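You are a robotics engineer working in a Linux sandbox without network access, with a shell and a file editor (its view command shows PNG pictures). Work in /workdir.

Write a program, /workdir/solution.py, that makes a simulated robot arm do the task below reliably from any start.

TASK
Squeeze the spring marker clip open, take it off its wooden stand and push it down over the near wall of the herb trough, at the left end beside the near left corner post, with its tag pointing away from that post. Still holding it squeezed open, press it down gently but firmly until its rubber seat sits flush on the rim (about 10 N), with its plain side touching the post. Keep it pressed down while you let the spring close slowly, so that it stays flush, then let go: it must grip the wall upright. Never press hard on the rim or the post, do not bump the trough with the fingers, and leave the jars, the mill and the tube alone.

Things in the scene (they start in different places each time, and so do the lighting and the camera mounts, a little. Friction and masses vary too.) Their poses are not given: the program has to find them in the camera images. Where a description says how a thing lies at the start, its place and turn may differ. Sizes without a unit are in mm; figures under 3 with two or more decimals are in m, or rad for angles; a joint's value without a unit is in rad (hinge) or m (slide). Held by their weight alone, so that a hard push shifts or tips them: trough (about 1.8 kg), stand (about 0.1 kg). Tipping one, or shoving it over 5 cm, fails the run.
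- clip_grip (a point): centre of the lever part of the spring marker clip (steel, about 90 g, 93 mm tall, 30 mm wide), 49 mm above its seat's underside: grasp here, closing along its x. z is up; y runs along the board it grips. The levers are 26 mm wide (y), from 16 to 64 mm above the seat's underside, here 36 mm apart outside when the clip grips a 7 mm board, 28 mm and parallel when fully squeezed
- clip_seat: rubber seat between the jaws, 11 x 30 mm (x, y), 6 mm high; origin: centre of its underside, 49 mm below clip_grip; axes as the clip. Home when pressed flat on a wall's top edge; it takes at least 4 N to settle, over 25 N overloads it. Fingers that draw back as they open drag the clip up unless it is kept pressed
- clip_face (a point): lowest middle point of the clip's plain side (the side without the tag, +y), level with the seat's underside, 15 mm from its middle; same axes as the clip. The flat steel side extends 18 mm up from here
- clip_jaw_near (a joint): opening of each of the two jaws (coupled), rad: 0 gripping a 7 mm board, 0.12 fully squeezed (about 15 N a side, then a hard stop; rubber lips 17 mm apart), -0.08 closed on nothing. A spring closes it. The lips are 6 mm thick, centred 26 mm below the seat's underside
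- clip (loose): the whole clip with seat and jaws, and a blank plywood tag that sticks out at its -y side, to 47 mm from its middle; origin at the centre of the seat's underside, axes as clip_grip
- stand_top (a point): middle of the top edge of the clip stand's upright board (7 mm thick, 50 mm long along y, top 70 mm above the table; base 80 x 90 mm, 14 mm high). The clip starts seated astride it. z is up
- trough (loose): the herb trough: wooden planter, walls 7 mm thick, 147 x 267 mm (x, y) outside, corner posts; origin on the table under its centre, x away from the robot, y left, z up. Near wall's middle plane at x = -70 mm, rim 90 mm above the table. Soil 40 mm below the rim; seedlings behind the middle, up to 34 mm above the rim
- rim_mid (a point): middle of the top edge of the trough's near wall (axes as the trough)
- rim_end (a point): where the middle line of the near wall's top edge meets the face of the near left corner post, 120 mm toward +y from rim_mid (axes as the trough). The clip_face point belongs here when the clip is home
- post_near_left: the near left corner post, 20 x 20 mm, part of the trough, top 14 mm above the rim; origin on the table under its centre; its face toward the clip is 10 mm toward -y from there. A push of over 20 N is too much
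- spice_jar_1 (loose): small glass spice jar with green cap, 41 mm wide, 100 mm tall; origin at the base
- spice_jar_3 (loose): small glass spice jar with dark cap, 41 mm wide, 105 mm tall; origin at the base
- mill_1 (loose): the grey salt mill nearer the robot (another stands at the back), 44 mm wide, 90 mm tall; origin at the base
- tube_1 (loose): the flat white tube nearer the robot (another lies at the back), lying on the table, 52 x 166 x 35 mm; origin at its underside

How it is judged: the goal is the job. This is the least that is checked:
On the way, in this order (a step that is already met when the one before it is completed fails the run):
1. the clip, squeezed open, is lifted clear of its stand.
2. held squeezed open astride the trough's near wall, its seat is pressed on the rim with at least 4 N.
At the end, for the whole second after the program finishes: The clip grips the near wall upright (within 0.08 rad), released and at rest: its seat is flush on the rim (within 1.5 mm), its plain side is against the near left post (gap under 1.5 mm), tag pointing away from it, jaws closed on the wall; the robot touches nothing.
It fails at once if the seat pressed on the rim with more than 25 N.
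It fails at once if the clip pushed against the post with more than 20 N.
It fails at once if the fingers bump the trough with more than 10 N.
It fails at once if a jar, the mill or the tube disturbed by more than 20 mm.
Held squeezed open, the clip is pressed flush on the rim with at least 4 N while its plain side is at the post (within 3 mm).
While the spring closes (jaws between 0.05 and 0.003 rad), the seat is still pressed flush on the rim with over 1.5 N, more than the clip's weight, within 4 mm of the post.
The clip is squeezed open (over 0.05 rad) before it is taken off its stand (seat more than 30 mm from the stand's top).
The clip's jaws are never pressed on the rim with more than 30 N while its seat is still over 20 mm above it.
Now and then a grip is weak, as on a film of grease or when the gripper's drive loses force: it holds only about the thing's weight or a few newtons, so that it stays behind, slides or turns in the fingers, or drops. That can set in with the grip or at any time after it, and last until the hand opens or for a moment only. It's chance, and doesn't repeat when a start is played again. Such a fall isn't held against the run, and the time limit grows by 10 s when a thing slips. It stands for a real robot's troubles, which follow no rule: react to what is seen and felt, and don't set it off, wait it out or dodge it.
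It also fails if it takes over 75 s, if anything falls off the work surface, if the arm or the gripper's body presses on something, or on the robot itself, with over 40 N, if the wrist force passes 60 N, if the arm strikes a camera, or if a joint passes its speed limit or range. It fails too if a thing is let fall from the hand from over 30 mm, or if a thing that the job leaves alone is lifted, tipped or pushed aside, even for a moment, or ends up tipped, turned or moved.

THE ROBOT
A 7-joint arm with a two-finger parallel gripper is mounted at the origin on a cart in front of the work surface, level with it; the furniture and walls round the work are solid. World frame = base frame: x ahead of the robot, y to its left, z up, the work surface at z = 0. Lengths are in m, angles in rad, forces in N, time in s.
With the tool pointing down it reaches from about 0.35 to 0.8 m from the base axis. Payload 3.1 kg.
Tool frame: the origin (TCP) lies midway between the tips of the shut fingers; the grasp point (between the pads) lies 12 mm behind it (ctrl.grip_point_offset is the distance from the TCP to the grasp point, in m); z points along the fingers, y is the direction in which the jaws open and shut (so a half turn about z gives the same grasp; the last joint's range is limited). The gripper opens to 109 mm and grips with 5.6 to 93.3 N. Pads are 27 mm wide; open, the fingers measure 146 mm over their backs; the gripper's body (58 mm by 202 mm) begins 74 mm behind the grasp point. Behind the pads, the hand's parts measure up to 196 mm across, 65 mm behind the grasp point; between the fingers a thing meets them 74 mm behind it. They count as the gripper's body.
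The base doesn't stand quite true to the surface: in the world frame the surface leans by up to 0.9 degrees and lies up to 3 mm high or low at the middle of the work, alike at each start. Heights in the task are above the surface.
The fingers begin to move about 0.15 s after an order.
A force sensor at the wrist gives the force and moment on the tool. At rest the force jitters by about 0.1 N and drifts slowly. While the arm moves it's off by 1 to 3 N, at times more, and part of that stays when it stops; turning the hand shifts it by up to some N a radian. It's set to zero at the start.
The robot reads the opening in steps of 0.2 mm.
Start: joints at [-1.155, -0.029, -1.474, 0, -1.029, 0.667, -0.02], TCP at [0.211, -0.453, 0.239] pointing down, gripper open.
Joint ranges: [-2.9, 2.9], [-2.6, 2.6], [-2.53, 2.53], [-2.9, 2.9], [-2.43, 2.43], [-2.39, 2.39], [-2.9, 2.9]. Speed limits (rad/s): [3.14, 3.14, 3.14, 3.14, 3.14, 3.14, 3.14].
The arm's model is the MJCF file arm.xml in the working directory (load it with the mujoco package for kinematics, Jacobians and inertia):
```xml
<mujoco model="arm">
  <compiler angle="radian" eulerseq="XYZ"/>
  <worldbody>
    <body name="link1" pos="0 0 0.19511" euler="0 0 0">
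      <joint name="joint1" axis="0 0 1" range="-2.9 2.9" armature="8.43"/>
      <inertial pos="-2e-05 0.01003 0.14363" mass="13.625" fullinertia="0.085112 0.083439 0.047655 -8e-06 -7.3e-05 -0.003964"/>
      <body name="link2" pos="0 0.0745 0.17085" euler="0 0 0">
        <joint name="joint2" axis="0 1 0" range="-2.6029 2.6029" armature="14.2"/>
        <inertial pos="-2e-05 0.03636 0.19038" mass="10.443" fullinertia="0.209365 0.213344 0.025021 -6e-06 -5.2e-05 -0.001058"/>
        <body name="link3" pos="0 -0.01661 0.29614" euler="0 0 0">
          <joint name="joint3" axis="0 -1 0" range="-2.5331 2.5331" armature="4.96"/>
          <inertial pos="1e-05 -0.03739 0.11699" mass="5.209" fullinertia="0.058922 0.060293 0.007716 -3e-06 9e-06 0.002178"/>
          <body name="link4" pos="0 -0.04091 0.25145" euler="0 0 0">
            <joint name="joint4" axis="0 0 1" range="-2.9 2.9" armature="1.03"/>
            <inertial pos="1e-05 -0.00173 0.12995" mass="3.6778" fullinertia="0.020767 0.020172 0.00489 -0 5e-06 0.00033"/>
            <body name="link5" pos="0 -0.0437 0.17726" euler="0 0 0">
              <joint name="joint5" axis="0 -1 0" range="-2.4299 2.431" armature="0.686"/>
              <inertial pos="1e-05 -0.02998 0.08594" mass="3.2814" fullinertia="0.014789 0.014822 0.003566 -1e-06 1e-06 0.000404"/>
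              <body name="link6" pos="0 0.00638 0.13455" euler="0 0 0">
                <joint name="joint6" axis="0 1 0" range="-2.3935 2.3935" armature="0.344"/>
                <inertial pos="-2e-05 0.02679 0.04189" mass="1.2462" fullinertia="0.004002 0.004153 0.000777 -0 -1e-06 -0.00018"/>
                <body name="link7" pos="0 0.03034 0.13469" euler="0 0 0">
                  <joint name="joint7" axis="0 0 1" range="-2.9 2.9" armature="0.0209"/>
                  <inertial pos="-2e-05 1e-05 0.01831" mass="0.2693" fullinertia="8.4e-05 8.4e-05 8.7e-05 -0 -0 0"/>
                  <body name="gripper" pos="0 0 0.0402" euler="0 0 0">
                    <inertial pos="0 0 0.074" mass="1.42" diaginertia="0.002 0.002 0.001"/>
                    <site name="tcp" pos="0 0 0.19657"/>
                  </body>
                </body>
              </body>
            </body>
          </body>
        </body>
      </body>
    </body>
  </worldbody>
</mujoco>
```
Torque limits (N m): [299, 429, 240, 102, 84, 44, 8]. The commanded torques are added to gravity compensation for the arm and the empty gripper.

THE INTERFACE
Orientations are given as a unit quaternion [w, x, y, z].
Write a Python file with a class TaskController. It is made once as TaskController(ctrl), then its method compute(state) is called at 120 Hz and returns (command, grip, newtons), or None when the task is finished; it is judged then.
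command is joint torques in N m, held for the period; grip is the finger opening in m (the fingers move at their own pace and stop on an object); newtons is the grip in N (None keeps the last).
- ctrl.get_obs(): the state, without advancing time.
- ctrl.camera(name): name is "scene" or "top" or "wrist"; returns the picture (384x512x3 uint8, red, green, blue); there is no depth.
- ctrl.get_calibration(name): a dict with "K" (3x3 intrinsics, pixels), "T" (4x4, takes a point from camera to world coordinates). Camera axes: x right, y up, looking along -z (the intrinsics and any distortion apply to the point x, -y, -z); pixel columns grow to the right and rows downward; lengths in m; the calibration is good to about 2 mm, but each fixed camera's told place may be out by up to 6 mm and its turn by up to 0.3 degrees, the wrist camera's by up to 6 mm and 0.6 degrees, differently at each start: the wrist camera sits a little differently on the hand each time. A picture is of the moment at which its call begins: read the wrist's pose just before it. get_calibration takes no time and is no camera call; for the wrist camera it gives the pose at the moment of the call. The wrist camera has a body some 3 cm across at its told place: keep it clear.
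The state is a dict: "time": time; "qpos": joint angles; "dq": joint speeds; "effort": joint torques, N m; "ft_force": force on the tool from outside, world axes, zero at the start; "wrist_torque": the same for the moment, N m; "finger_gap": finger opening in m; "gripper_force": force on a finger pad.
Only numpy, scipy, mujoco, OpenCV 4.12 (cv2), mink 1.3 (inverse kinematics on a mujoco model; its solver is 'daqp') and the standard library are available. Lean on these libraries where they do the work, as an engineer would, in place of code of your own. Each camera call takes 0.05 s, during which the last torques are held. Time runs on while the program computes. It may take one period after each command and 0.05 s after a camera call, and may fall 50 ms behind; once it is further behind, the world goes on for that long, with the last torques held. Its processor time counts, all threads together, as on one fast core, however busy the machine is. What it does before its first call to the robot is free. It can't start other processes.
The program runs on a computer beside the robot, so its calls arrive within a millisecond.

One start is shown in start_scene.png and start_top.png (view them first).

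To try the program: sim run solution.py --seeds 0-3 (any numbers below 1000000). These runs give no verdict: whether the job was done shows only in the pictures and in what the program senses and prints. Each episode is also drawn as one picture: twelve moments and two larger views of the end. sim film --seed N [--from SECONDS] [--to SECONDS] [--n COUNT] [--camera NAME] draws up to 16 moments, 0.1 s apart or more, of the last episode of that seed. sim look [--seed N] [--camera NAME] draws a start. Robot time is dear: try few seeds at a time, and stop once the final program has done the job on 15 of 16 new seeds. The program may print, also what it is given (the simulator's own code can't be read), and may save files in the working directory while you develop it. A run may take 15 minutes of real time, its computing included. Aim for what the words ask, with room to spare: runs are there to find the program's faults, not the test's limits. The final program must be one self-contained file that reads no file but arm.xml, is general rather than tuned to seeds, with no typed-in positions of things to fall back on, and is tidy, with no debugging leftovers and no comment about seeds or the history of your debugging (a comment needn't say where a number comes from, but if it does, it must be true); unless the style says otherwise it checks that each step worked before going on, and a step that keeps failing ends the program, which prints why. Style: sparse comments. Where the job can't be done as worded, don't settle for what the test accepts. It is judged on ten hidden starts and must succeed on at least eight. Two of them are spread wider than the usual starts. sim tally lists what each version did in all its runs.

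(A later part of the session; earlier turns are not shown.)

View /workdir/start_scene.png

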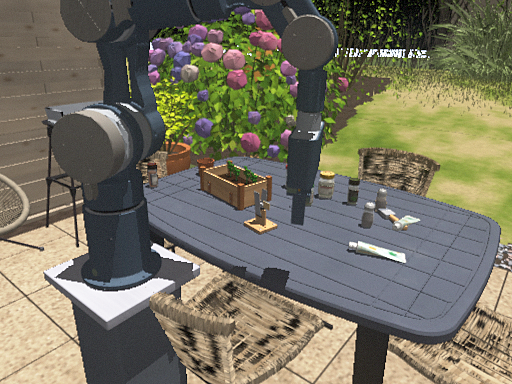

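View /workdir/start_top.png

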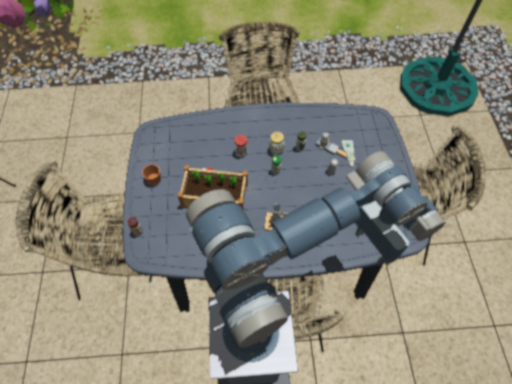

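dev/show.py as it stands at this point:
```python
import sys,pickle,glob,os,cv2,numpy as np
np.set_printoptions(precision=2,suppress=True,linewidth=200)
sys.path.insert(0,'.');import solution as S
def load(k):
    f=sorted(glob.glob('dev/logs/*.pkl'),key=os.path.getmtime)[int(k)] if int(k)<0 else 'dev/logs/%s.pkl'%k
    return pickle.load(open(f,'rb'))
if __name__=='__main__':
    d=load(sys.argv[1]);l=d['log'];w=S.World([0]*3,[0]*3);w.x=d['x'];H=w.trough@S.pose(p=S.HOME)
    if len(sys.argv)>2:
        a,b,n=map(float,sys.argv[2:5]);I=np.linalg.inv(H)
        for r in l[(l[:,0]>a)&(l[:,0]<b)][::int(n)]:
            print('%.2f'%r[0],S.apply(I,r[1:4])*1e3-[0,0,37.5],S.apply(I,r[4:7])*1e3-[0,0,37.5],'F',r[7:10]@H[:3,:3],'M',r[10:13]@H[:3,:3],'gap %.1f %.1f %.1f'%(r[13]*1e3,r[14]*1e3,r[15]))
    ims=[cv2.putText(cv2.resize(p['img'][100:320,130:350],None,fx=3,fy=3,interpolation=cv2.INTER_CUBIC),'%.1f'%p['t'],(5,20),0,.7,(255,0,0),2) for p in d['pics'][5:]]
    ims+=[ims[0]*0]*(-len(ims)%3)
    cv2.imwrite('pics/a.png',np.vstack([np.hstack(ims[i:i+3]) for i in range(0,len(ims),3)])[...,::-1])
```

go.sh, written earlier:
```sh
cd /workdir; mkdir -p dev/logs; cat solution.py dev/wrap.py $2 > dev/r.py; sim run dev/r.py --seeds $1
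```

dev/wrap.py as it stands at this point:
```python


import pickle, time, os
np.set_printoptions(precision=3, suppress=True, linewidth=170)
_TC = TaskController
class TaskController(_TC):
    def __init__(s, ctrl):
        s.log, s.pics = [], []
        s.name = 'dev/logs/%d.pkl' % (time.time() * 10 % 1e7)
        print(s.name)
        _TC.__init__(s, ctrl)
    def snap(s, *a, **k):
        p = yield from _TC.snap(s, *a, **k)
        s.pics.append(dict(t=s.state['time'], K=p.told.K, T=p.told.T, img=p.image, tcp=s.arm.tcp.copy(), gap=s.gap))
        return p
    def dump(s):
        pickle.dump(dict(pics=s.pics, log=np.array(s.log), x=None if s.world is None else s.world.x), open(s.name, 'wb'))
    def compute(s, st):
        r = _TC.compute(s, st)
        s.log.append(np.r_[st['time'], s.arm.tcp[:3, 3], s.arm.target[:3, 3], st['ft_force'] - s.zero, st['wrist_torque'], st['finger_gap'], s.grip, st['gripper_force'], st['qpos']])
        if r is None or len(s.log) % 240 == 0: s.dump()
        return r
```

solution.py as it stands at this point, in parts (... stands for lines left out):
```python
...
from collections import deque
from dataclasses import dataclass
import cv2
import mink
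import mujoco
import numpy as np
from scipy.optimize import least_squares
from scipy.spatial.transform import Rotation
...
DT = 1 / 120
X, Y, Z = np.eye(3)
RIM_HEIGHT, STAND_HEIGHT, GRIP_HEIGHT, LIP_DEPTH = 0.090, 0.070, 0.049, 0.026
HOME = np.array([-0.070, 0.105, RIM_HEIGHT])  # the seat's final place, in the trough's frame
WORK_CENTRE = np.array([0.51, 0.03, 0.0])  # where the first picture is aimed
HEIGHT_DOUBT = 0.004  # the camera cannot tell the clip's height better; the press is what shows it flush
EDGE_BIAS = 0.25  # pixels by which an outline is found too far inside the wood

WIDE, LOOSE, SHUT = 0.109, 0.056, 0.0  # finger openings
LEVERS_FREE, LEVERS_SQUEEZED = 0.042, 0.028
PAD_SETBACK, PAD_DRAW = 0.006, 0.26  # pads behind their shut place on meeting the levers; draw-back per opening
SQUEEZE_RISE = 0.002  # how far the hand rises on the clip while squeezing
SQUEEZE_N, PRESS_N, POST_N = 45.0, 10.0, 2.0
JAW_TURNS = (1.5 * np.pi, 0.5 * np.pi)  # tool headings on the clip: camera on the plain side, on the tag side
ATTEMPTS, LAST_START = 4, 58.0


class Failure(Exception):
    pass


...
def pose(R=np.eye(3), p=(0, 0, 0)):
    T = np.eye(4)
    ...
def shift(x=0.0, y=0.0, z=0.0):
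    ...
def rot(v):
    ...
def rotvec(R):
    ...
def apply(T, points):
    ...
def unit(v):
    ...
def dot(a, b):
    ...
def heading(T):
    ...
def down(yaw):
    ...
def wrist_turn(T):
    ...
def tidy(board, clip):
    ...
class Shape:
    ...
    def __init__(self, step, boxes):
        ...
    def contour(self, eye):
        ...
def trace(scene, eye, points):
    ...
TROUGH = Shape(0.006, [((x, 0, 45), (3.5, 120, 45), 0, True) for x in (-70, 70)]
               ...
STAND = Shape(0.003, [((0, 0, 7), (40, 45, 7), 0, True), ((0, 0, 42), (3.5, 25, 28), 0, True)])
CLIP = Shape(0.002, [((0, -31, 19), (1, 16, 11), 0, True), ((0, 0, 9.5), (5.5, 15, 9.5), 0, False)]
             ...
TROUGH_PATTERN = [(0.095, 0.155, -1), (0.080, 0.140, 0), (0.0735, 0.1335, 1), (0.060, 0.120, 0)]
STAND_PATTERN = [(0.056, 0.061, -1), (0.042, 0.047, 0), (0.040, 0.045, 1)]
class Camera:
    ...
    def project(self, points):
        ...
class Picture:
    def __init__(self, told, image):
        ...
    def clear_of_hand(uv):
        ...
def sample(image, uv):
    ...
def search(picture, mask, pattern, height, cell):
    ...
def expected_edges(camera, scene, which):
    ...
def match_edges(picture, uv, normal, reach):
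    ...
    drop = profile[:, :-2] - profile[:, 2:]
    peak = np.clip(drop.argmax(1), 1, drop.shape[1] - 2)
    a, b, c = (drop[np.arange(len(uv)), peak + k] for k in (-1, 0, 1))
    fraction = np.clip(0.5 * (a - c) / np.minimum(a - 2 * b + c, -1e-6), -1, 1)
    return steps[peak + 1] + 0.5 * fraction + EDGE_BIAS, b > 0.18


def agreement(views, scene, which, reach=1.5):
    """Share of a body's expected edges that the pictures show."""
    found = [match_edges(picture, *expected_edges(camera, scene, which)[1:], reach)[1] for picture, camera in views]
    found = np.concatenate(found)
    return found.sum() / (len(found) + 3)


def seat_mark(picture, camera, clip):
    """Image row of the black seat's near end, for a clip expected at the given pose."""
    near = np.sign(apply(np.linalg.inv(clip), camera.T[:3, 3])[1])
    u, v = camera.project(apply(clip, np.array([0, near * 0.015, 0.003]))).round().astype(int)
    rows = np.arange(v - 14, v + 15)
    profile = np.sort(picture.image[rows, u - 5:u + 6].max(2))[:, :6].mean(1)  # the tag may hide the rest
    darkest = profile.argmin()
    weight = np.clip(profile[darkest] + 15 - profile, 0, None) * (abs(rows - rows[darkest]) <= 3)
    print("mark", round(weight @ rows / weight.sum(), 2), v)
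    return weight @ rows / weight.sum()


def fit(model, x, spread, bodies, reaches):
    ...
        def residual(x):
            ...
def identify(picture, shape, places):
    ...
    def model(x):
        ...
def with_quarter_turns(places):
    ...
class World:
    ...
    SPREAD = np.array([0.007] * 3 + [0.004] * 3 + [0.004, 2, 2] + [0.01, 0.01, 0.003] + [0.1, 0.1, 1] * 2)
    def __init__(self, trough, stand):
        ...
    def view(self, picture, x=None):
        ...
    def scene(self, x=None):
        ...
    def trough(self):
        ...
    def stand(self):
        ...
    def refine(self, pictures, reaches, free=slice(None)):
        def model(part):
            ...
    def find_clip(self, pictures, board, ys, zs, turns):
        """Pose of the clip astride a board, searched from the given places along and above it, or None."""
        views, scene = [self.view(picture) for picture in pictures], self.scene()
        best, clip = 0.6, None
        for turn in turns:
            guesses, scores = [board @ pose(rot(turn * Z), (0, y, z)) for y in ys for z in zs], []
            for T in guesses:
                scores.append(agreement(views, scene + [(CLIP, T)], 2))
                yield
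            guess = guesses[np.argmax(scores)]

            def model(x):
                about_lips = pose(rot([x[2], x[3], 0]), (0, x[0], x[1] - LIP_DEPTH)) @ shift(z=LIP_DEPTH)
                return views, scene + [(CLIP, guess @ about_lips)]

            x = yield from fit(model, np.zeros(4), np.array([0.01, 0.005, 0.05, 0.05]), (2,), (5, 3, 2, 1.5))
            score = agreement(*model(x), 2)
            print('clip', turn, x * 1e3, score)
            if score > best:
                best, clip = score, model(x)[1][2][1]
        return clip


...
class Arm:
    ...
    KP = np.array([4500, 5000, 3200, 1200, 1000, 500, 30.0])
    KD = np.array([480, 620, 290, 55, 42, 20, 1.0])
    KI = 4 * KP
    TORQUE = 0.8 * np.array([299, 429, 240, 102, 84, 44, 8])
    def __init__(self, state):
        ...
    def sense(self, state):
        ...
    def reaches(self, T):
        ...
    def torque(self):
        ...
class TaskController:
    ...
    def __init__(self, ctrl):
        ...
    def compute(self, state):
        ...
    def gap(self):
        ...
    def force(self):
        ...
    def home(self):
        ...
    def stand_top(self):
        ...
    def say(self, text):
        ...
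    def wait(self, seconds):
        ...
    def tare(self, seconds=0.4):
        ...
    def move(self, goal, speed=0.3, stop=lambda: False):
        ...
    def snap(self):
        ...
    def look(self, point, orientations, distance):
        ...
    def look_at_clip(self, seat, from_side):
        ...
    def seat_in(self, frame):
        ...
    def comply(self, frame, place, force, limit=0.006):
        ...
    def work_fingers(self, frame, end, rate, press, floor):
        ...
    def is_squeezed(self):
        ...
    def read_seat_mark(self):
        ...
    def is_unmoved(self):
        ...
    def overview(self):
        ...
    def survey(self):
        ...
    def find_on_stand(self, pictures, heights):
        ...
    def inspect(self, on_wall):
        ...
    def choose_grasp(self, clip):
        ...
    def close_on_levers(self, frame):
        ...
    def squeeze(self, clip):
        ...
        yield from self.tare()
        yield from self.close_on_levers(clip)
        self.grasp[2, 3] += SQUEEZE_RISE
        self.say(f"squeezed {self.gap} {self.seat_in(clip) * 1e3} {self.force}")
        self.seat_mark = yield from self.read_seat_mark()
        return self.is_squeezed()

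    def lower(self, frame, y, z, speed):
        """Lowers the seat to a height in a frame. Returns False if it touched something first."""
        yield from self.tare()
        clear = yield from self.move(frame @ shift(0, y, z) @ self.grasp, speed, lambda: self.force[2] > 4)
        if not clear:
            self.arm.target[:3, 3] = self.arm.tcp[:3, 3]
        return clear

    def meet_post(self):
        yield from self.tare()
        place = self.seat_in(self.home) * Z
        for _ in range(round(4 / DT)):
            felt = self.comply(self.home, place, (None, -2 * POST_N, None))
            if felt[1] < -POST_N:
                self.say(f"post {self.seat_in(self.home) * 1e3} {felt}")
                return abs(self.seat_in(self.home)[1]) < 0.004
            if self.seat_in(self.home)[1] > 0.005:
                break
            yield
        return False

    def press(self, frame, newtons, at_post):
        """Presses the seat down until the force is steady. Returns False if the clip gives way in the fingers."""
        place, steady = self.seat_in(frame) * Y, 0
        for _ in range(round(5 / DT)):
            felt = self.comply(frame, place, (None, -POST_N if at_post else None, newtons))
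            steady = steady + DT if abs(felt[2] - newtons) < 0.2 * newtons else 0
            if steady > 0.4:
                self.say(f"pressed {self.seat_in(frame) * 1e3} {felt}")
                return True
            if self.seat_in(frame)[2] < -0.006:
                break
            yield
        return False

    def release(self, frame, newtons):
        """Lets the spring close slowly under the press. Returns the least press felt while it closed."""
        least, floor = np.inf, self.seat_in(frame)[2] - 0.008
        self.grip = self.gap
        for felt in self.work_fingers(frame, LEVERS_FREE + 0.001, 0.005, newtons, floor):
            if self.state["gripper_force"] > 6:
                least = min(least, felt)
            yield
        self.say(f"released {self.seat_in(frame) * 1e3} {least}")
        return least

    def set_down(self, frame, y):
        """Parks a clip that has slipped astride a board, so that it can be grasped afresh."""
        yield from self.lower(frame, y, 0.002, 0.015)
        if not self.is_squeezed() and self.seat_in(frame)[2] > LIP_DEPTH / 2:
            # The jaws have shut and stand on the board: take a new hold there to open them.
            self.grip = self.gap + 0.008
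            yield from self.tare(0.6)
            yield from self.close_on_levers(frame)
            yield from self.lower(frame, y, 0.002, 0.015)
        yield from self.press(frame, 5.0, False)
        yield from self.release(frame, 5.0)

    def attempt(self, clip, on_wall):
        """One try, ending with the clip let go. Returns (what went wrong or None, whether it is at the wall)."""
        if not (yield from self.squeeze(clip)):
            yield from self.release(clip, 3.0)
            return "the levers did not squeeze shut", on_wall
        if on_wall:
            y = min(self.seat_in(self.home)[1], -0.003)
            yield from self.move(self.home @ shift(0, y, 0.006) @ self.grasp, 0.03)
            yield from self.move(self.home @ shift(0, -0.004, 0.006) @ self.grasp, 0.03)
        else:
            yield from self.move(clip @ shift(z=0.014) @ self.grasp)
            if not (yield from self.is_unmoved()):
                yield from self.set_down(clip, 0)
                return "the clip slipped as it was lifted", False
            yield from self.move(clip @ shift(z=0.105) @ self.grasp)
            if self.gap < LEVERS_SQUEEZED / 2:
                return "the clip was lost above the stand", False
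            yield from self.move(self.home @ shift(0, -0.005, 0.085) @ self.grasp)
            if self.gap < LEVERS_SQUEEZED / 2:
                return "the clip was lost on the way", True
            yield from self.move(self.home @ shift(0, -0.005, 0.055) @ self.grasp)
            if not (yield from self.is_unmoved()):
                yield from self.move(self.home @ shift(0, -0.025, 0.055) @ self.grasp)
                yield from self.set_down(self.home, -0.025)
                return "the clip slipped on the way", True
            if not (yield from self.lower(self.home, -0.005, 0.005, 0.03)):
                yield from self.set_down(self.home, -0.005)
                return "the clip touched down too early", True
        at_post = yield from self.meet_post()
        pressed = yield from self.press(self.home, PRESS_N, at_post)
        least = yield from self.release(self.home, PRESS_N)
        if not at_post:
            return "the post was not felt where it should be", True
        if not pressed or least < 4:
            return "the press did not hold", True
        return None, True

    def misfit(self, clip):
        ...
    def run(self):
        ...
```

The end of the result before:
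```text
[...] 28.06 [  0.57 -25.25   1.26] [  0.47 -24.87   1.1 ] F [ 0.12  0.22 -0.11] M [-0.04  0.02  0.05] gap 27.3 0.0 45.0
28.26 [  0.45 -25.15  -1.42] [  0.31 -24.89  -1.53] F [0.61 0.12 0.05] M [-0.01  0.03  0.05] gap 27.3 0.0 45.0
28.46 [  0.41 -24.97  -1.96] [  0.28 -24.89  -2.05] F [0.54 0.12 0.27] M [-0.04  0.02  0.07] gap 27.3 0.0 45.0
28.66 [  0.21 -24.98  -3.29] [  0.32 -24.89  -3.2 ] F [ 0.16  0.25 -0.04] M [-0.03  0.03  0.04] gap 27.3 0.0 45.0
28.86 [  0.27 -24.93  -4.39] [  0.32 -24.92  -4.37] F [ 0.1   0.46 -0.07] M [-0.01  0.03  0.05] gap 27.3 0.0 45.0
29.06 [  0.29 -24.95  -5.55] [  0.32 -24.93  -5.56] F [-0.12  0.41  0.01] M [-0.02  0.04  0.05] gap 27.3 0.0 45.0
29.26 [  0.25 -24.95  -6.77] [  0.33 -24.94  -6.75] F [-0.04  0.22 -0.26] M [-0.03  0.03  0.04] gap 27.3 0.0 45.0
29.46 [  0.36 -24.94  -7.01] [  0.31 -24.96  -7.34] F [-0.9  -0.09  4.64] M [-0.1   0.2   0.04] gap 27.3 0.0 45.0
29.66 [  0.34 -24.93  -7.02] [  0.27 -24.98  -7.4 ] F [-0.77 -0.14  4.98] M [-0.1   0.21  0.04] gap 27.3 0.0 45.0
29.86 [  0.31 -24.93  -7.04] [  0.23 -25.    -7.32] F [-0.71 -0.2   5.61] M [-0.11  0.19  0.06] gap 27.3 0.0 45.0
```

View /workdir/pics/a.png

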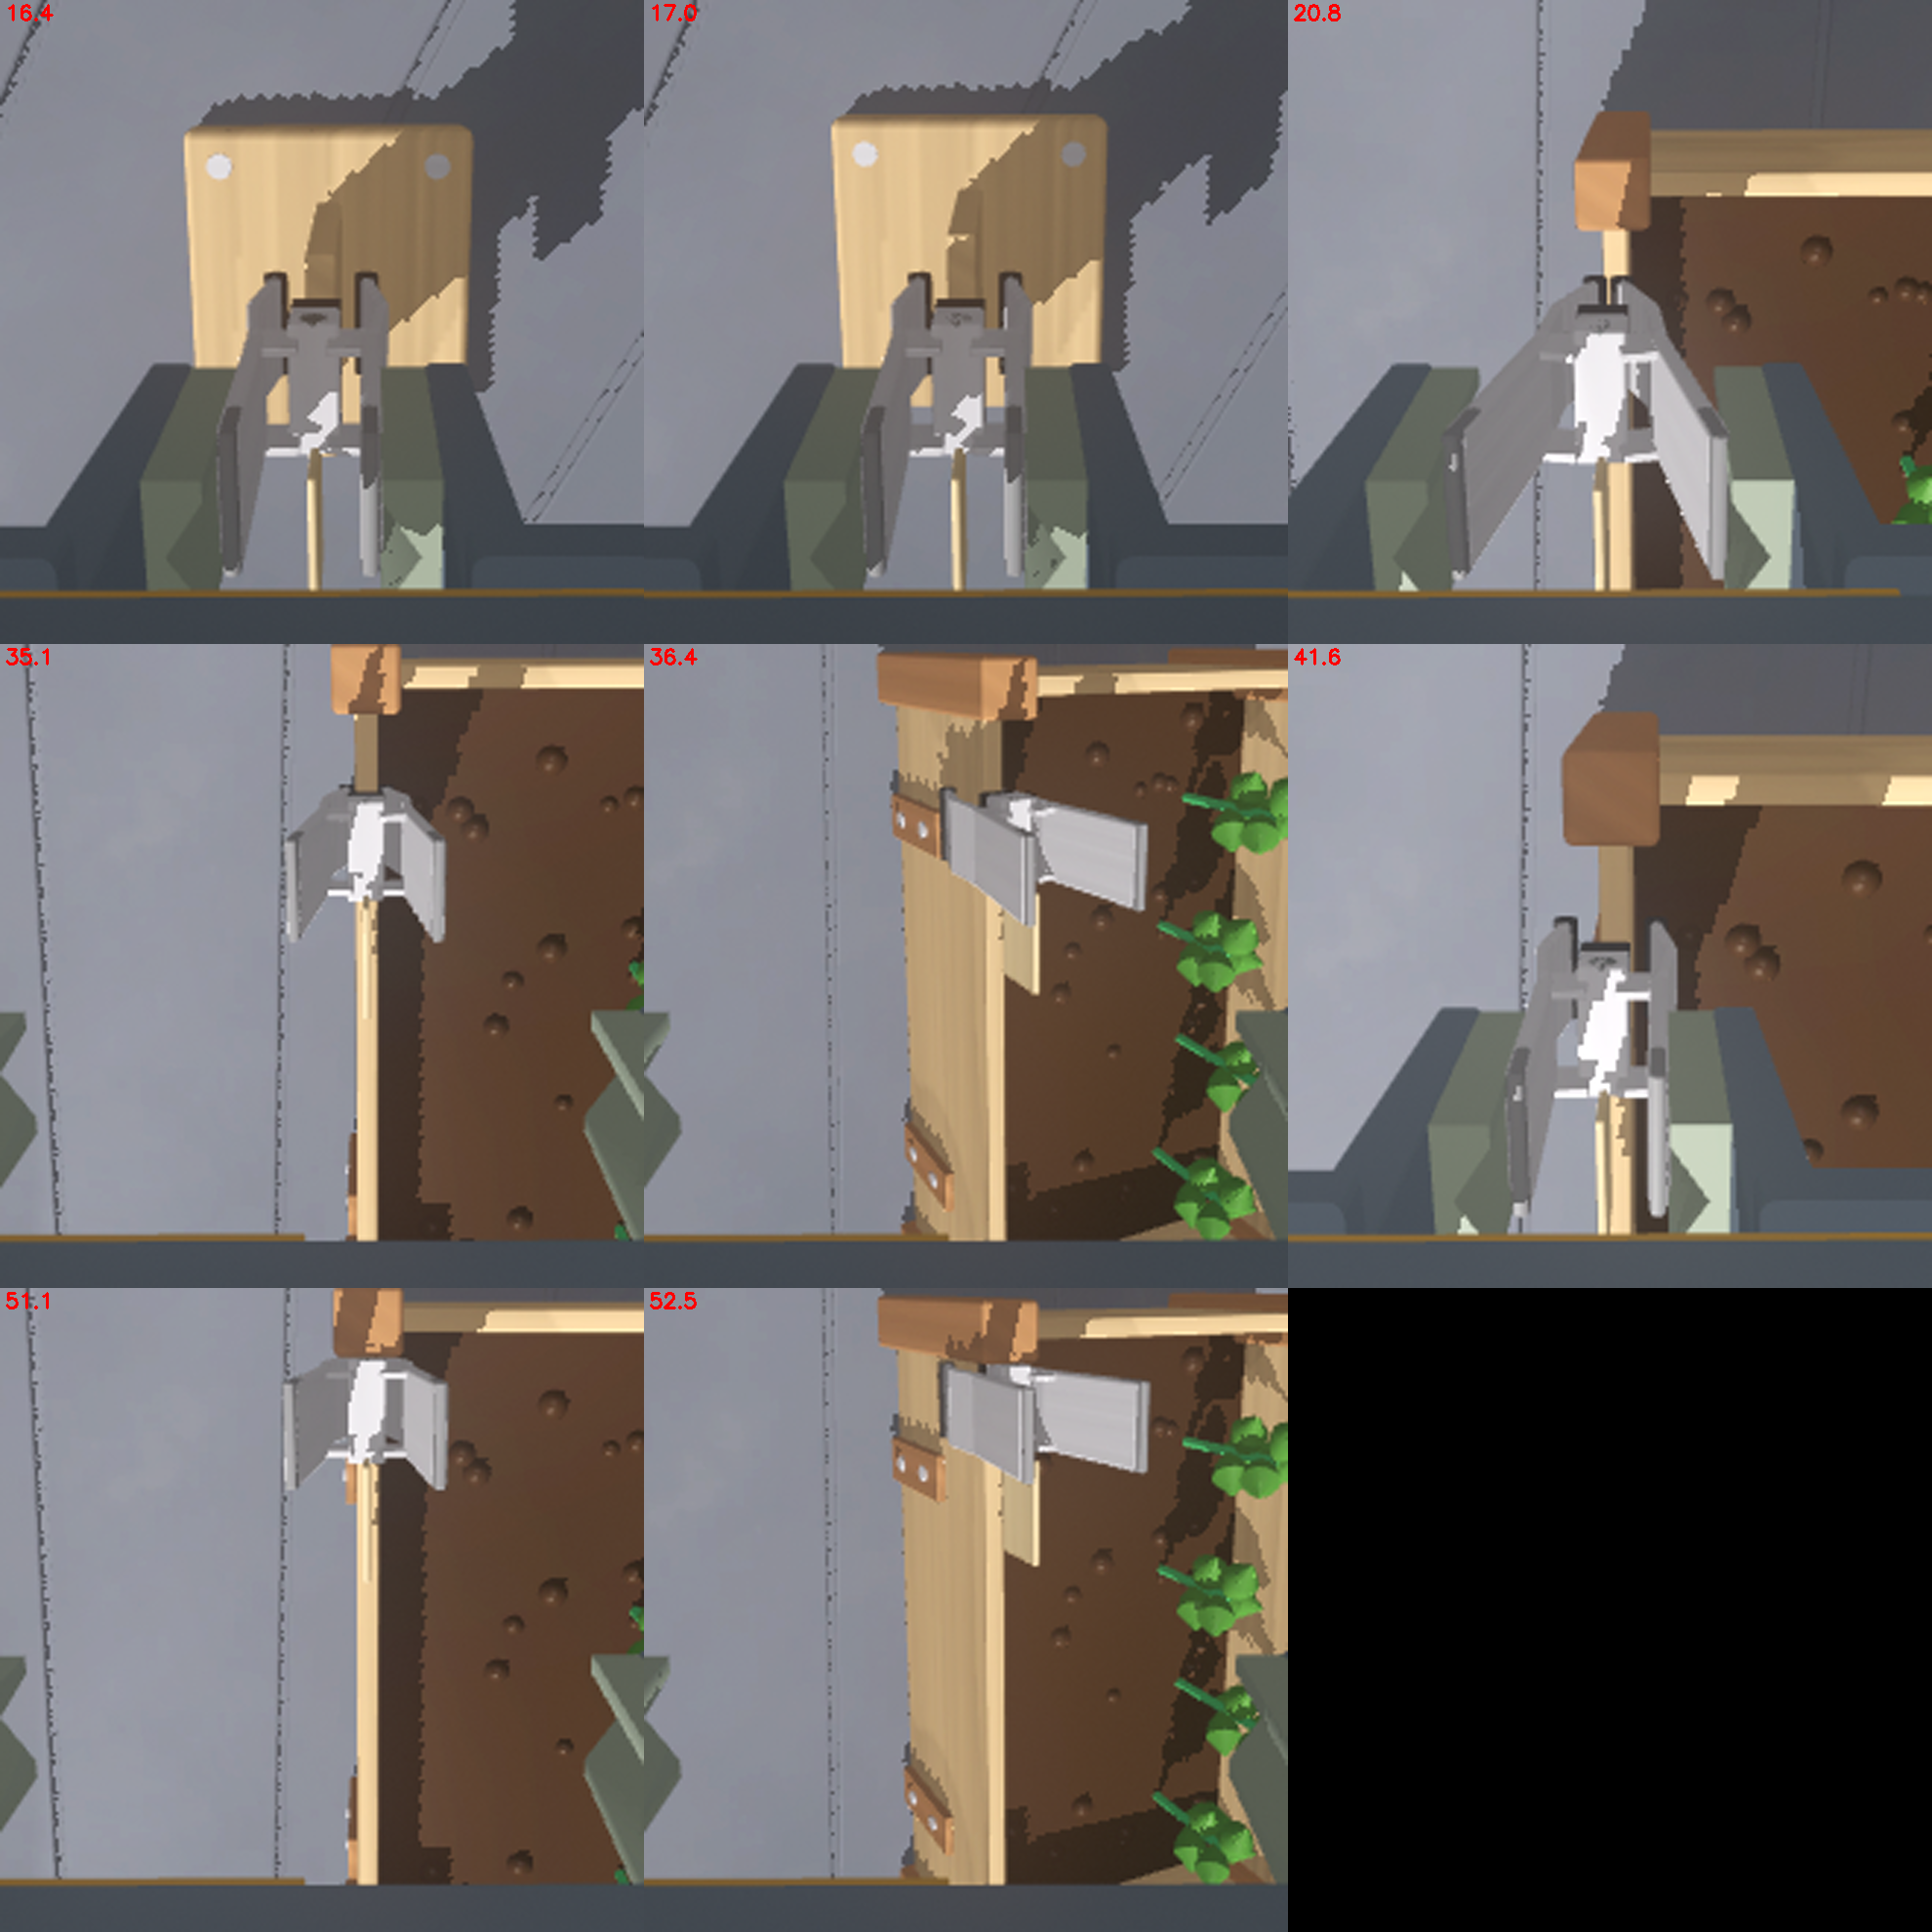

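```bash
cd /workdir; python - <<'E'
import re
s=open('solution.py').read()
def rep(a,b):
    global s
    assert s.count(a)==1,(a,s.count(a)); s=s.replace(a,b)
def cut(a,b,new):
    global s
    i=s.index(a);j=s.index(b,i);s=s[:i]+new+s[j:]
cut("def agreement","def seat_mark",'''def confirmed(views, scene, which):
    """For each expected edge point of a body, whether the pictures show it."""
    return np.concatenate([match_edges(picture, *expected_edges(camera, scene, which)[1:], 1.5)[1]
                           for picture, camera in views])


def agreement(views, scene, which):
    found = confirmed(views, scene, which)
    return found.sum() / (len(found) + 3)


''')
rep("best, clip = 0.6, None","best, clip = 30, None")
cut("            score = agreement(*model(x), 2)","                best, clip = score","""            found = confirmed(*model(x), 2)
            score = found.sum() - 1.5 * (~found).sum()
            if score > best:
""")
cut("    def lower(","    def meet_post",'''    def lower(self, frame, z):
        """Lowers the seat slowly to a height in a frame. Returns False if it touched something first."""
        yield from self.tare()
        drop = self.seat_in(frame)[2] - z
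        for _ in range(round(drop / (LOWER_SPEED * DT))):
            if self.force[2] > 3:
                self.arm.target[:3, 3] = self.arm.tcp[:3, 3]
                return False
            self.arm.target[:3, 3] -= frame[:3, 2] * LOWER_SPEED * DT
            yield
        return True

''')
s=s.replace("self.lower(frame, y, 0.002, 0.015)","self.lower(frame, 0.002)").replace("self.lower(self.home, -0.005, 0.005, 0.03)","self.lower(self.home, 0.005)")
s=s.replace("def set_down(self, frame, y)","def set_down(self, frame)").replace("set_down(clip, 0)","set_down(clip)").replace("set_down(self.home, -0.025)","set_down(self.home)").replace("set_down(self.home, -0.005)","set_down(self.home)")
rep("ATTEMPTS, LAST","LOWER_SPEED = 0.016\nATTEMPTS, LAST")
s=re.sub(r'\n *print\((world\.x|"mark").*','',s)
s=re.sub(r'\n *self\.say\(f"(squeezed|post) .*','',s)
rep('self.say(f"pressed {self.seat_in(frame) * 1e3} {felt}")','self.say(f"seat pressed with {felt[2]:.1f} N")')
rep('        self.say(f"released {self.seat_in(frame) * 1e3} {least}")\n','')
rep("        self.grip = self.gap\n        for felt","        for felt")
rep("        if not pressed or least < 4:","        self.say(f\"least press while the spring closed: {least:.1f} N\")\n        if not pressed or least < 4:")
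rep("""        pressed = yield from self.press(self.home, PRESS_N, at_post)
""","""        pressed = (yield from self.press(self.home, PRESS_N, at_post)) and self.is_squeezed()
""")
open('solution.py','w').write(s)
s=open('dev/wrap.py').read()
s=s.replace("'dev/logs/%d.pkl' % (time.time() * 10 % 1e7)","'dev/logs/%d%03d.pkl' % (time.time() % 1e5, abs(ctrl.get_calibration('top')['T'][0, 3]) * 1e6 % 1000)")
open('dev/wrap.py','w').write(s)
E
cat > dev/fe.py <<'E'
_TC2 = TaskController
class TaskController(_TC2):
    first = True
    def lower(s, frame, z):
        if s.first: z -= 0.015
        s.first = False
        return (yield from _TC2.lower(s, frame, z))
E
sed -i 's/25.8/27.5/g' dev/fd.py
sh dev/go.sh 21 dev/fe.py 2>&1 | cut -c1-170;  sh dev/go.sh 22 dev/fd.py 2>&1 | cut -c1-170; python dev/show.py -1 26.5 33 18 | cut -c1-150
```

```bash
cd /workdir; sed -n '/^# -* task/,$p' solution.py; awk 'length>120' solution.py
```

```text
seed 21: ran (50.14 s, 0.26 s of it while the program computed)
  peaks (forces smoothed over 0.04 s; joint_speed as a share of its limit): {'wrist_N': 10.55, 'joint_speed': 0.69}
  printed:
    dev/logs/17388458.pkl
     25.9 s  seat pressed with 5.6 N
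     33.0 s  the clip touched down too early
     41.7 s  seat pressed with 11.4 N
     44.8 s  least press while the spring closed: 8.6 N
     48.8 s  clip seen 0.1 mm from the post, -0.9 mm up, leaning 0.008 rad
     48.8 s  done
seed 21 drawn, picture: /workdir/pics/film_27_21.png
1 run
seed 22: ran (50.72 s, 0.05 s of it while the program computed)
  peaks (forces smoothed over 0.04 s; joint_speed as a share of its limit): {'wrist_N': 12.25, 'joint_speed': 0.69}
  printed:
    dev/logs/17476064.pkl
     26.4 s  seat pressed with 10.5 N
     29.6 s  least press while the spring closed: 2.3 N
     33.6 s  the press did not hold
     42.2 s  seat pressed with 10.1 N
     45.4 s  least press while the spring closed: 9.2 N
     49.4 s  clip seen 0.0 mm from the post, 0.6 mm up, leaning 0.009 rad
     49.4 s  done
seed 22 drawn, picture: /workdir/pics/film_28_22.png
1 run
26.51 [-0.23 -0.37 -4.07] [-0.12 -0.48 -4.94] F [-1.28 -2.43 10.59] M [-0.64  0.38  0.02] gap 27.3 27.5 45.0
26.66 [-0.24 -0.37 -4.07] [-0.11 -0.48 -4.83] F [-1.17 -2.46 10.72] M [-0.64  0.39  0.03] gap 27.3 28.3 45.0
26.81 [-0.16 -0.34 -4.23] [-0.12 -0.48 -5.01] F [-0.55 -2.15  8.86] M [-0.55  0.22  0.03] gap 28.3 29.0 14.6
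26.96 [-0.13 -0.29 -4.4 ] [-0.17 -0.48 -5.35] F [-1.01 -2.14  9.87] M [-0.52  0.29  0.03] gap 29.2 29.8 14.0
27.11 [-0.11 -0.26 -4.54] [-0.24 -0.48 -5.56] F [-0.92 -1.9  10.32] M [-0.49  0.32  0.02] gap 29.9 30.5 13.7
27.26 [-0.13 -0.26 -4.69] [-0.32 -0.48 -5.72] F [-0.79 -1.92  9.93] M [-0.45  0.24  0.01] gap 30.5 31.3 13.1
27.41 [-0.13 -0.25 -4.85] [-0.39 -0.48 -5.88] F [-0.85 -1.78 10.3 ] M [-0.44  0.3   0.01] gap 31.4 32.0 12.5
27.56 [-0.    0.03 -5.77] [-0.48 -0.48 -6.34] F [0.46 0.04 2.1 ] M [-0.03 -0.08  0.02] gap 38.4 32.8 5.6
27.71 [-0.03 -0.01 -6.46] [-0.58 -0.48 -7.31] F [-0.33 -0.45  8.81] M [-0.1   0.09  0.02] gap 38.6 33.5 5.6
27.86 [ 0.03 -0.04 -6.53] [-0.74 -0.48 -7.67] F [-0.63 -0.52 10.94] M [-0.1   0.19  0.02] gap 38.6 34.3 5.6
28.01 [-0.   -0.02 -6.56] [-0.92 -0.48 -7.57] F [-0.67 -0.5  12.11] M [-0.11  0.17  0.01] gap 38.6 35.0 5.6
28.16 [ 0.   -0.03 -6.57] [-1.1  -0.48 -7.33] F [-0.58 -0.48 12.69] M [-0.1   0.18  0.03] gap 38.6 35.8 5.6
28.31 [ 0.   -0.02 -6.56] [-1.27 -0.48 -7.03] F [-0.39 -0.66 12.45] M [-0.08  0.15  0.01] gap 38.6 36.5 5.6
28.46 [-0.04 -0.03 -6.54] [-1.43 -0.48 -6.89] F [-0.22 -0.51 11.74] M [-0.08  0.09  0.  ] gap 38.6 37.3 5.6
28.61 [-0.06 -0.04 -6.54] [-1.58 -0.48 -6.81] F [-0.01 -0.29 11.18] M [-0.06  0.04  0.02] gap 38.6 38.0 5.6
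28.76 [-0.08 -0.04 -6.52] [-1.72 -0.48 -6.84] F [ 0.19 -0.39 11.  ] M [-0.07 -0.03  0.  ] gap 38.6 38.8 5.6
28.91 [-0.12 -0.03 -6.54] [-1.84 -0.48 -6.88] F [ 0.48 -0.36 10.9 ] M [-0.07 -0.03  0.01] gap 38.8 39.5 5.0
29.06 [-0.48 -0.08 -7.24] [-1.89 -0.48 -6.9 ] F [1.14 0.07 3.88] M [ 0.02 -0.24  0.02] gap 39.2 40.3 1.5
29.21 [-0.95 -0.17 -7.49] [-1.56 -0.48 -6.9 ] F [ 0.25 -0.03  1.5 ] M [ 0.02 -0.08  0.01] gap 40.1 41.0 0.2
29.36 [-1.13 -0.2  -7.64] [-1.07 -0.48 -6.9 ] F [-0.16 -0.21  1.04] M [0.01 0.01 0.01] gap 40.8 41.8 0.0
29.51 [-0.86 -0.13 -7.63] [-0.6  -0.48 -6.9 ] F [-0.15 -0.42  0.93] M [0.01 0.02 0.01] gap 41.6 42.5 0.0
29.66 [-0.74 -0.11 -7.7 ] [-0.41 -0.48 -6.9 ] F [-0.09 -0.3   0.88] M [0.01 0.01 0.02] gap 42.3 56.0 0.0
29.81 [-0.22  0.03 -7.26] [-0.41 -0.48 -6.9 ] F [-0.13  0.01  0.94] M [0.01 0.01 0.01] gap 48.4 56.0 0.0
29.96 [-0.29  0.04 -7.01] [-0.41 -0.48 -6.9 ] F [-0.28  0.04  1.03] M [0.01 0.   0.02] gap 55.6 56.0 0.0
30.11 [-0.31 -0.04 -5.99] [-0.41 -0.48 -4.87] F [ 0.11 -0.07 -0.3 ] M [ 0.02 -0.02  0.03] gap 56.0 56.0 0.0
30.26 [-0.03 -0.15  7.53] [-0.41 -0.48  8.97] F [ 0.34 -0.64 -0.21] M [ 0.02 -0.01  0.03] gap 56.0 56.0 0.0
30.41 [-0.07 -0.28 28.2 ] [-0.41 -0.48 29.34] F [-0.15 -0.    1.44] M [0.02 0.03 0.03] gap 56.0 56.0 0.0
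30.56 [-0.59 -0.45 40.93] [-0.41 -0.48 41.77] F [ 0.01 -0.09  1.82] M [0.01 0.02 0.01] gap 56.0 56.0 0.0
30.71 [-1.15 -0.61 42.26] [-0.45 -0.6  43.21] F [0.05 0.22 0.46] M [0.02 0.01 0.02] gap 56.0 109.0 0.0
30.86 [-1.5  -5.46 47.95] [-1.82 -6.17 48.16] F [-0.03  0.75  0.14] M [ 0.11 -0.01  0.02] gap 59.3 109.0 0.0
31.01 [ -4.68 -19.94  60.82] [ -5.39 -20.67  61.04] F [-0.32 -0.25  0.46] M [ 0.04 -0.01  0.02] gap 86.1 109.0 0.0
31.16 [ -8.81 -35.96  74.53] [ -9.24 -36.33  74.94] F [-0.4  -0.99  1.61] M [-0.06  0.04  0.02] gap 107.3 109.0 0.0
31.31 [-11.23 -43.83  81.36] [-11.15 -44.09  81.83] F [ 0.1  -0.49  1.72] M [-0.06  0.02  0.04] gap 109.0 109.0 0.0
31.46 [-11.67 -44.56  81.75] [-11.28 -44.63  82.31] F [0.12 0.21 0.7 ] M [0.04 0.02 0.04] gap 109.0 109.0 0.0
31.61 [-11.22 -44.7   82.4 ] [-11.28 -44.63  82.31] F [0.14 0.2  0.92] M [0.03 0.03 0.04] gap 109.0 109.0 0.0
31.81 [-11.23 -44.72  83.21] [-10.73 -44.59  82.5 ] F [-1.05 -0.18  0.51] M [0.03 0.12 0.02] gap 109.0 109.0 0.0
31.96 [ -6.   -44.45  84.69] [ -5.38 -44.23  84.29] F [-1.4  -0.19  0.35] M [0.01 0.05 0.01] gap 109.0 109.0 0.0
32.11 [  5.76 -43.62  87.96] [  6.54 -43.44  88.27] F [0.04 0.4  0.43] M [ 0.02 -0.12  0.02] gap 109.0 109.0 0.0
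32.26 [ 21.13 -42.47  92.87] [ 22.34 -42.38  93.56] F [-0.46 -1.02  0.57] M [ 0.   -0.39  0.  ] gap 109.0 109.0 0.0
32.41 [ 36.11 -41.46  98.17] [ 37.33 -41.38  98.57] F [ 1.02 -0.4   0.51] M [ 0.02 -0.59  0.01] gap 109.0 109.0 0.0
32.56 [ 46.44 -40.7  102.23] [ 47.18 -40.72 101.87] F [ 1.06 -0.46  1.1 ] M [ 0.01 -0.74  0.  ] gap 109.0 109.0 0.0
32.71 [ 50.47 -40.49 104.13] [ 50.45 -40.5  102.96] F [-0.12 -0.24  0.82] M [ 0.01 -0.73  0.02] gap 109.0 109.0 0.0
32.86 [ 51.72 -40.3  104.36] [ 50.54 -40.5  102.99] F [-0.03  0.12  1.06] M [ 0.02 -0.73  0.  ] gap 109.0 109.0 0.0
```

```text
# ---------------------------------------------------------------- task

class TaskController:
    """The plan is a generator that yields once per control period."""

    def __init__(self, ctrl):
        self.ctrl = ctrl
        self.state = ctrl.get_obs()
        self.arm = Arm(self.state)
        self.mount = np.linalg.inv(self.arm.tcp) @ ctrl.get_calibration("wrist")["T"]
        self.grip = WIDE
        self.forces, self.zero = deque(maxlen=24), np.zeros(3)
        self.world = self.grasp = self.seat_mark = None
        self.plan = self.run()

    def compute(self, state):
        self.state = state
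        self.arm.sense(state)
        self.forces.append(state["ft_force"])
        self.arm.touching = False
        try:
            next(self.plan)
        except StopIteration:
            return None
        except Failure as failure:
            print(f"Giving up: {failure}")
            return None
        return self.arm.torque(), self.grip, SQUEEZE_N

    # ---- primitives

    @property
    def gap(self):
        return self.state["finger_gap"]

    @property
    def force(self):
        return np.mean(list(self.forces)[-3:], 0) - self.zero

    @property
    def home(self):
        return self.world.trough @ pose(p=HOME)

    @property
    def stand_top(self):
        return self.world.stand @ shift(z=STAND_HEIGHT)

    def say(self, text):
        print(f"{self.state['time']:5.1f} s  {text}")

    def wait(self, seconds):
        for _ in range(round(seconds / DT)):
            yield

    def tare(self, seconds=0.4):
        yield from self.wait(seconds)
        self.zero = np.mean(self.forces, 0)

    def move(self, goal, speed=0.3, stop=lambda: False):
        """Minimum-jerk move that turns the way round the wrist allows. Returns False if stopped early."""
        start = self.arm.target.copy()
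        path = goal[:3, 3] - start[:3, 3]
        swing = np.arctan2(goal[1, 3], goal[0, 3]) - np.arctan2(start[1, 3], start[0, 3])
        spin = wrist_turn(goal) - wrist_turn(start)
        tilt = rotvec(start[:3, :3].T @ rot((spin - swing) * Z) @ goal[:3, :3])
        length, lean = np.linalg.norm(path), np.linalg.norm(tilt)
        steps = int(max(length / speed, abs(spin) / 1.15, 3 * length ** 0.5, 1.6 * lean ** 0.5, 0.3) / DT)
        for u in np.arange(1, steps + 1) / steps:
            if stop():
                return False
            s = u ** 3 * (10 - 15 * u + 6 * u * u)
            R = rot(s * (swing - spin) * Z) @ start[:3, :3] @ rot(s * tilt)
            self.arm.target = pose(R, start[:3, 3] + s * path)
            yield
        return True

    def snap(self):
        yield from self.wait(0.25)
        told = self.ctrl.get_calibration("wrist")
        picture = Picture(Camera(told["K"], told["T"]), self.ctrl.camera("wrist"))
        yield
        return picture

    def look(self, point, orientations, distance):
        """Takes a picture of a point with the first tool orientation the arm can reach."""
        ray = self.mount[:3, :3] @ unit(np.array([0, 0.15, -1]))
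        for R in orientations:
            goal = pose(R, point - R @ (self.mount[:3, 3] + distance * ray))
            if self.arm.reaches(goal):
                yield from self.move(goal)
                return (yield from self.snap())
            yield
        raise Failure(f"cannot bring the camera over {point.round(2)}")

    def look_at_clip(self, seat, from_side):
        """A picture from above, or slanting from whichever lever side is easier to reach."""
        slant = from_side * np.sign(seat[:2, 0] @ seat[:2, 3]) * (-0.45 if np.hypot(*seat[:2, 3]) > 0.5 else 0.45)
        options = [rot(seat[:3, 1] * sign * slant) @ seat[:3, :3] @ down(turn) for turn in JAW_TURNS for sign in (1, -1)]
        return (yield from self.look(seat[:3, 3] + 0.01 * Z, options, 0.32 if from_side else 0.29))

    def seat_in(self, frame):
        """Where the seat is in a frame, if the clip sits in the hand as it was grasped."""
        return (np.linalg.inv(frame) @ self.arm.tcp @ np.linalg.inv(self.grasp))[:3, 3]

    def comply(self, frame, place, force, limit=0.006):
        """One period of hybrid control in a frame: an axis follows its force, or its place where the force is None."""
        felt, error = self.force @ frame[:3, :3], place - self.seat_in(frame)
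        speed = [4 * error[i] if force[i] is None else 0.0012 * (felt[i] - force[i]) for i in range(3)]
        self.arm.target[:3, 3] += frame[:3, :3] @ np.clip(speed, -limit, limit) * DT
        self.arm.touching = True
        return felt

    def work_fingers(self, frame, end, rate, press, floor):
        """Ramps the opening while the hand follows the pads' travel and presses down. Yields the felt press."""
        place, start = self.seat_in(frame), self.gap
        step = np.copysign(rate * DT, end - start)
        for self.grip in np.arange(start, end, step):
            holding = self.state["gripper_force"] > 4
            place[1:] = self.seat_in(frame)[1:]
            active = holding and place[2] > floor
            felt = self.comply(frame, place, (None, None, press if active else None), 0.012)
            if active and self.gap > LEVERS_SQUEEZED - 0.0005:
                self.arm.target[:3, 3] -= frame[:3, 2] * PAD_DRAW * step
            yield felt[2]

    def is_squeezed(self):
        return abs(self.gap - LEVERS_SQUEEZED) < 0.003

    def read_seat_mark(self):
        picture = yield from self.snap()
        return seat_mark(*self.world.view(picture), self.arm.tcp @ np.linalg.inv(self.grasp))

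    def is_unmoved(self):
        mark = yield from self.read_seat_mark()
        return self.is_squeezed() and abs(mark - self.seat_mark) < 1.3

    # ---- steps

    def overview(self):
        """Rough places of the trough and the stand, and the pictures they were found in."""
        trough, stand, pictures = None, None, []
        for aim in (WORK_CENTRE, WORK_CENTRE - (0.1, 0.15, 0), WORK_CENTRE + (0.12, 0, 0)):
            picture = yield from self.look(aim, [down(np.pi) @ rot(tilt * Y) for tilt in (-0.2, -0.4)], 0.72)
            pictures.append(picture)
            if trough is None:
                places = yield from search(picture, picture.wood, TROUGH_PATTERN, RIM_HEIGHT, 0.006)
                trough = yield from identify(picture, TROUGH, places)
            if stand is None:
                places = yield from search(picture, picture.pale_wood, STAND_PATTERN, 0.014, 0.004)
                stand = yield from identify(picture, STAND, with_quarter_turns(places))
            if trough is not None and stand is not None:
                return trough, stand, pictures
        raise Failure(f"cannot find the {'trough' if trough is None else 'stand'}")

    def survey(self):
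        """Measures the trough and the stand, and returns the clip's pose."""
        trough, stand, pictures = yield from self.overview()
        self.world = world = World(trough, stand)
        corner = apply(world.trough, np.array([-0.03, 0.06, RIM_HEIGHT]))
        for turns in ((np.pi,), JAW_TURNS):
            options = [down(heading(world.trough) + turn) @ rot(tilt * Y) for turn in turns for tilt in (0, -0.3)]
            pictures.append((yield from self.look(corner, options, 0.33)))
        for from_side in (True, False):
            pictures.append((yield from self.look_at_clip(self.stand_top, from_side)))
        stand = yield from identify(pictures[-1], STAND, with_quarter_turns([stand]))
        if stand is None:
            raise Failure("the stand is not where it seemed to be")
        self.world = world = World(trough, stand)
        yield from world.refine(pictures, (10, 5, 2.5, 2))
        views = [world.view(picture) for picture in pictures]
        if min(agreement(views, world.scene(), body) for body in (0, 1)) < 0.6:
            raise Failure("the trough and the stand do not fit the pictures")
        clip = yield from self.find_on_stand(pictures[-2:], (0,))
        if clip is None:
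            raise Failure("cannot find the clip on its stand")
        return clip

    def find_on_stand(self, pictures, heights):
        ys = np.arange(-0.016, 0.017, 0.004)
        return (yield from self.world.find_clip(pictures, self.stand_top, ys, heights, (0, np.pi)))

    def inspect(self, on_wall):
        """Backs off and returns the pose of the released clip, or None if it is not astride the board."""
        self.grip = LOOSE
        yield from self.wait(0.4)
        yield from self.move(self.arm.target @ shift(z=-0.05))
        self.grip = WIDE
        pictures = []
        for from_side in (False, True):
            pictures.append((yield from self.look_at_clip(self.home if on_wall else self.stand_top, from_side)))
        yield from self.world.refine(pictures, (8, 4, 2), slice(12, 15) if on_wall else slice(15, 18))
        if not on_wall:
            return (yield from self.find_on_stand(pictures, (0, 0.008, 0.016)))
        ys = np.arange(0, -0.045, -0.004)
        return (yield from self.world.find_clip(pictures, self.home, ys, (0, 0.008, 0.016), (0,)))

    def choose_grasp(self, clip):
        height = GRIP_HEIGHT - self.ctrl.grip_point_offset - PAD_SETBACK
        for turn in JAW_TURNS:
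            grasp = pose(down(turn), height * Z)
            if all(self.arm.reaches(seat @ shift(z=z) @ grasp) for seat in (clip, self.home) for z in (0, 0.1)):
                return grasp
            yield from self.wait(0.03)
        raise Failure("no grasp is within reach at both the stand and the trough")

    def close_on_levers(self, frame):
        """Squeezes the levers, giving way upward as the pads advance."""
        yield from self.work_fingers(frame, LEVERS_SQUEEZED - 0.005, 0.012, 3.0, self.seat_in(frame)[2] - 0.003)
        self.grip = SHUT

    def squeeze(self, clip):
        """Grasps the clip. Returns whether it opened."""
        self.grasp = yield from self.choose_grasp(clip)
        self.grip = LOOSE
        yield from self.move(clip @ shift(z=0.045) @ self.grasp)
        yield from self.tare(0.2)
        if not (yield from self.move(clip @ self.grasp, 0.05, lambda: self.force[2] > 8)):
            raise Failure("the fingers met something on the way down to the levers")
        self.grip = LEVERS_FREE + 0.002
        yield from self.tare()
        yield from self.close_on_levers(clip)
        self.grasp[2, 3] += SQUEEZE_RISE
        self.seat_mark = yield from self.read_seat_mark()
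        return self.is_squeezed()

    def lower(self, frame, z):
        """Lowers the seat slowly to a height in a frame. Returns False if it touched something first."""
        yield from self.tare()
        drop = self.seat_in(frame)[2] - z
        for _ in range(round(drop / (LOWER_SPEED * DT))):
            if self.force[2] > 3:
                self.arm.target[:3, 3] = self.arm.tcp[:3, 3]
                return False
            self.arm.target[:3, 3] -= frame[:3, 2] * LOWER_SPEED * DT
            yield
        return True

    def meet_post(self):
        yield from self.tare()
        place = self.seat_in(self.home) * Z
        for _ in range(round(4 / DT)):
            felt = self.comply(self.home, place, (None, -2 * POST_N, None))
            if felt[1] < -POST_N:
                return abs(self.seat_in(self.home)[1]) < 0.004
            if self.seat_in(self.home)[1] > 0.005:
                break
            yield
        return False

    def press(self, frame, newtons, at_post):
        """Presses the seat down until the force is steady. Returns False if the clip gives way in the fingers."""
        place, steady = self.seat_in(frame) * Y, 0
        for _ in range(round(5 / DT)):
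            felt = self.comply(frame, place, (None, -POST_N if at_post else None, newtons))
            steady = steady + DT if abs(felt[2] - newtons) < 0.2 * newtons else 0
            if steady > 0.4:
                self.say(f"seat pressed with {felt[2]:.1f} N")
                return True
            if self.seat_in(frame)[2] < -0.006:
                break
            yield
        return False

    def release(self, frame, newtons):
        """Lets the spring close slowly under the press. Returns the least press felt while it closed."""
        least, floor = np.inf, self.seat_in(frame)[2] - 0.008
        for felt in self.work_fingers(frame, LEVERS_FREE + 0.001, 0.005, newtons, floor):
            if self.state["gripper_force"] > 6:
                least = min(least, felt)
            yield
        return least

    def set_down(self, frame):
        """Parks a clip that has slipped astride a board, so that it can be grasped afresh."""
        yield from self.lower(frame, 0.002)
        if not self.is_squeezed() and self.seat_in(frame)[2] > LIP_DEPTH / 2:
            # The jaws have shut and stand on the board: take a new hold there to open them.
            self.grip = self.gap + 0.008
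            yield from self.tare(0.6)
            yield from self.close_on_levers(frame)
            yield from self.lower(frame, 0.002)
        yield from self.press(frame, 5.0, False)
        yield from self.release(frame, 5.0)

    def attempt(self, clip, on_wall):
        """One try, ending with the clip let go. Returns (what went wrong or None, whether it is at the wall)."""
        if not (yield from self.squeeze(clip)):
            yield from self.release(clip, 3.0)
            return "the levers did not squeeze shut", on_wall
        if on_wall:
            y = min(self.seat_in(self.home)[1], -0.003)
            yield from self.move(self.home @ shift(0, y, 0.006) @ self.grasp, 0.03)
            yield from self.move(self.home @ shift(0, -0.004, 0.006) @ self.grasp, 0.03)
        else:
            yield from self.move(clip @ shift(z=0.014) @ self.grasp)
            if not (yield from self.is_unmoved()):
                yield from self.set_down(clip)
                return "the clip slipped as it was lifted", False
            yield from self.move(clip @ shift(z=0.105) @ self.grasp)
            if self.gap < LEVERS_SQUEEZED / 2:
                return "the clip was lost above the stand", False
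            yield from self.move(self.home @ shift(0, -0.005, 0.085) @ self.grasp)
            if self.gap < LEVERS_SQUEEZED / 2:
                return "the clip was lost on the way", True
            yield from self.move(self.home @ shift(0, -0.005, 0.055) @ self.grasp)
            if not (yield from self.is_unmoved()):
                yield from self.move(self.home @ shift(0, -0.025, 0.055) @ self.grasp)
                yield from self.set_down(self.home)
                return "the clip slipped on the way", True
            if not (yield from self.lower(self.home, 0.005)):
                yield from self.set_down(self.home)
                return "the clip touched down too early", True
        at_post = yield from self.meet_post()
        pressed = (yield from self.press(self.home, PRESS_N, at_post)) and self.is_squeezed()
        least = yield from self.release(self.home, PRESS_N)
        if not at_post:
            return "the post was not felt where it should be", True
        self.say(f"least press while the spring closed: {least:.1f} N")
        if not pressed or least < 4:
            return "the press did not hold", True
        return None, True

    def misfit(self, clip):
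        offset = np.linalg.inv(self.home) @ clip
        gap, height, lean = -offset[1, 3], offset[2, 3], np.arccos(min(offset[2, 2], 1))
        self.say(f"clip seen {gap * 1e3:.1f} mm from the post, {height * 1e3:.1f} mm up, leaning {lean:.3f} rad")
        return "the clip is not home" if gap > 0.0012 or height > HEIGHT_DOUBT or lean > 0.05 else None

    def run(self):
        clip, on_wall = (yield from self.survey()), False
        for _ in range(ATTEMPTS):
            trouble, on_wall = yield from self.attempt(tidy(self.home if on_wall else self.stand_top, clip), on_wall)
            clip = yield from self.inspect(on_wall)
            if clip is None:
                raise Failure(f"{trouble or 'the clip was let go'}, and it is not astride the board")
            trouble = trouble or self.misfit(clip)
            if trouble is None:
                self.say("done")
                return
            self.say(trouble)
            if self.state["time"] > LAST_START:
                break
        raise Failure(f"{trouble}, and no attempts or time are left")
        options = [rot(seat[:3, 1] * sign * slant) @ seat[:3, :3] @ down(turn) for turn in JAW_TURNS for sign in (1, -1)]
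```

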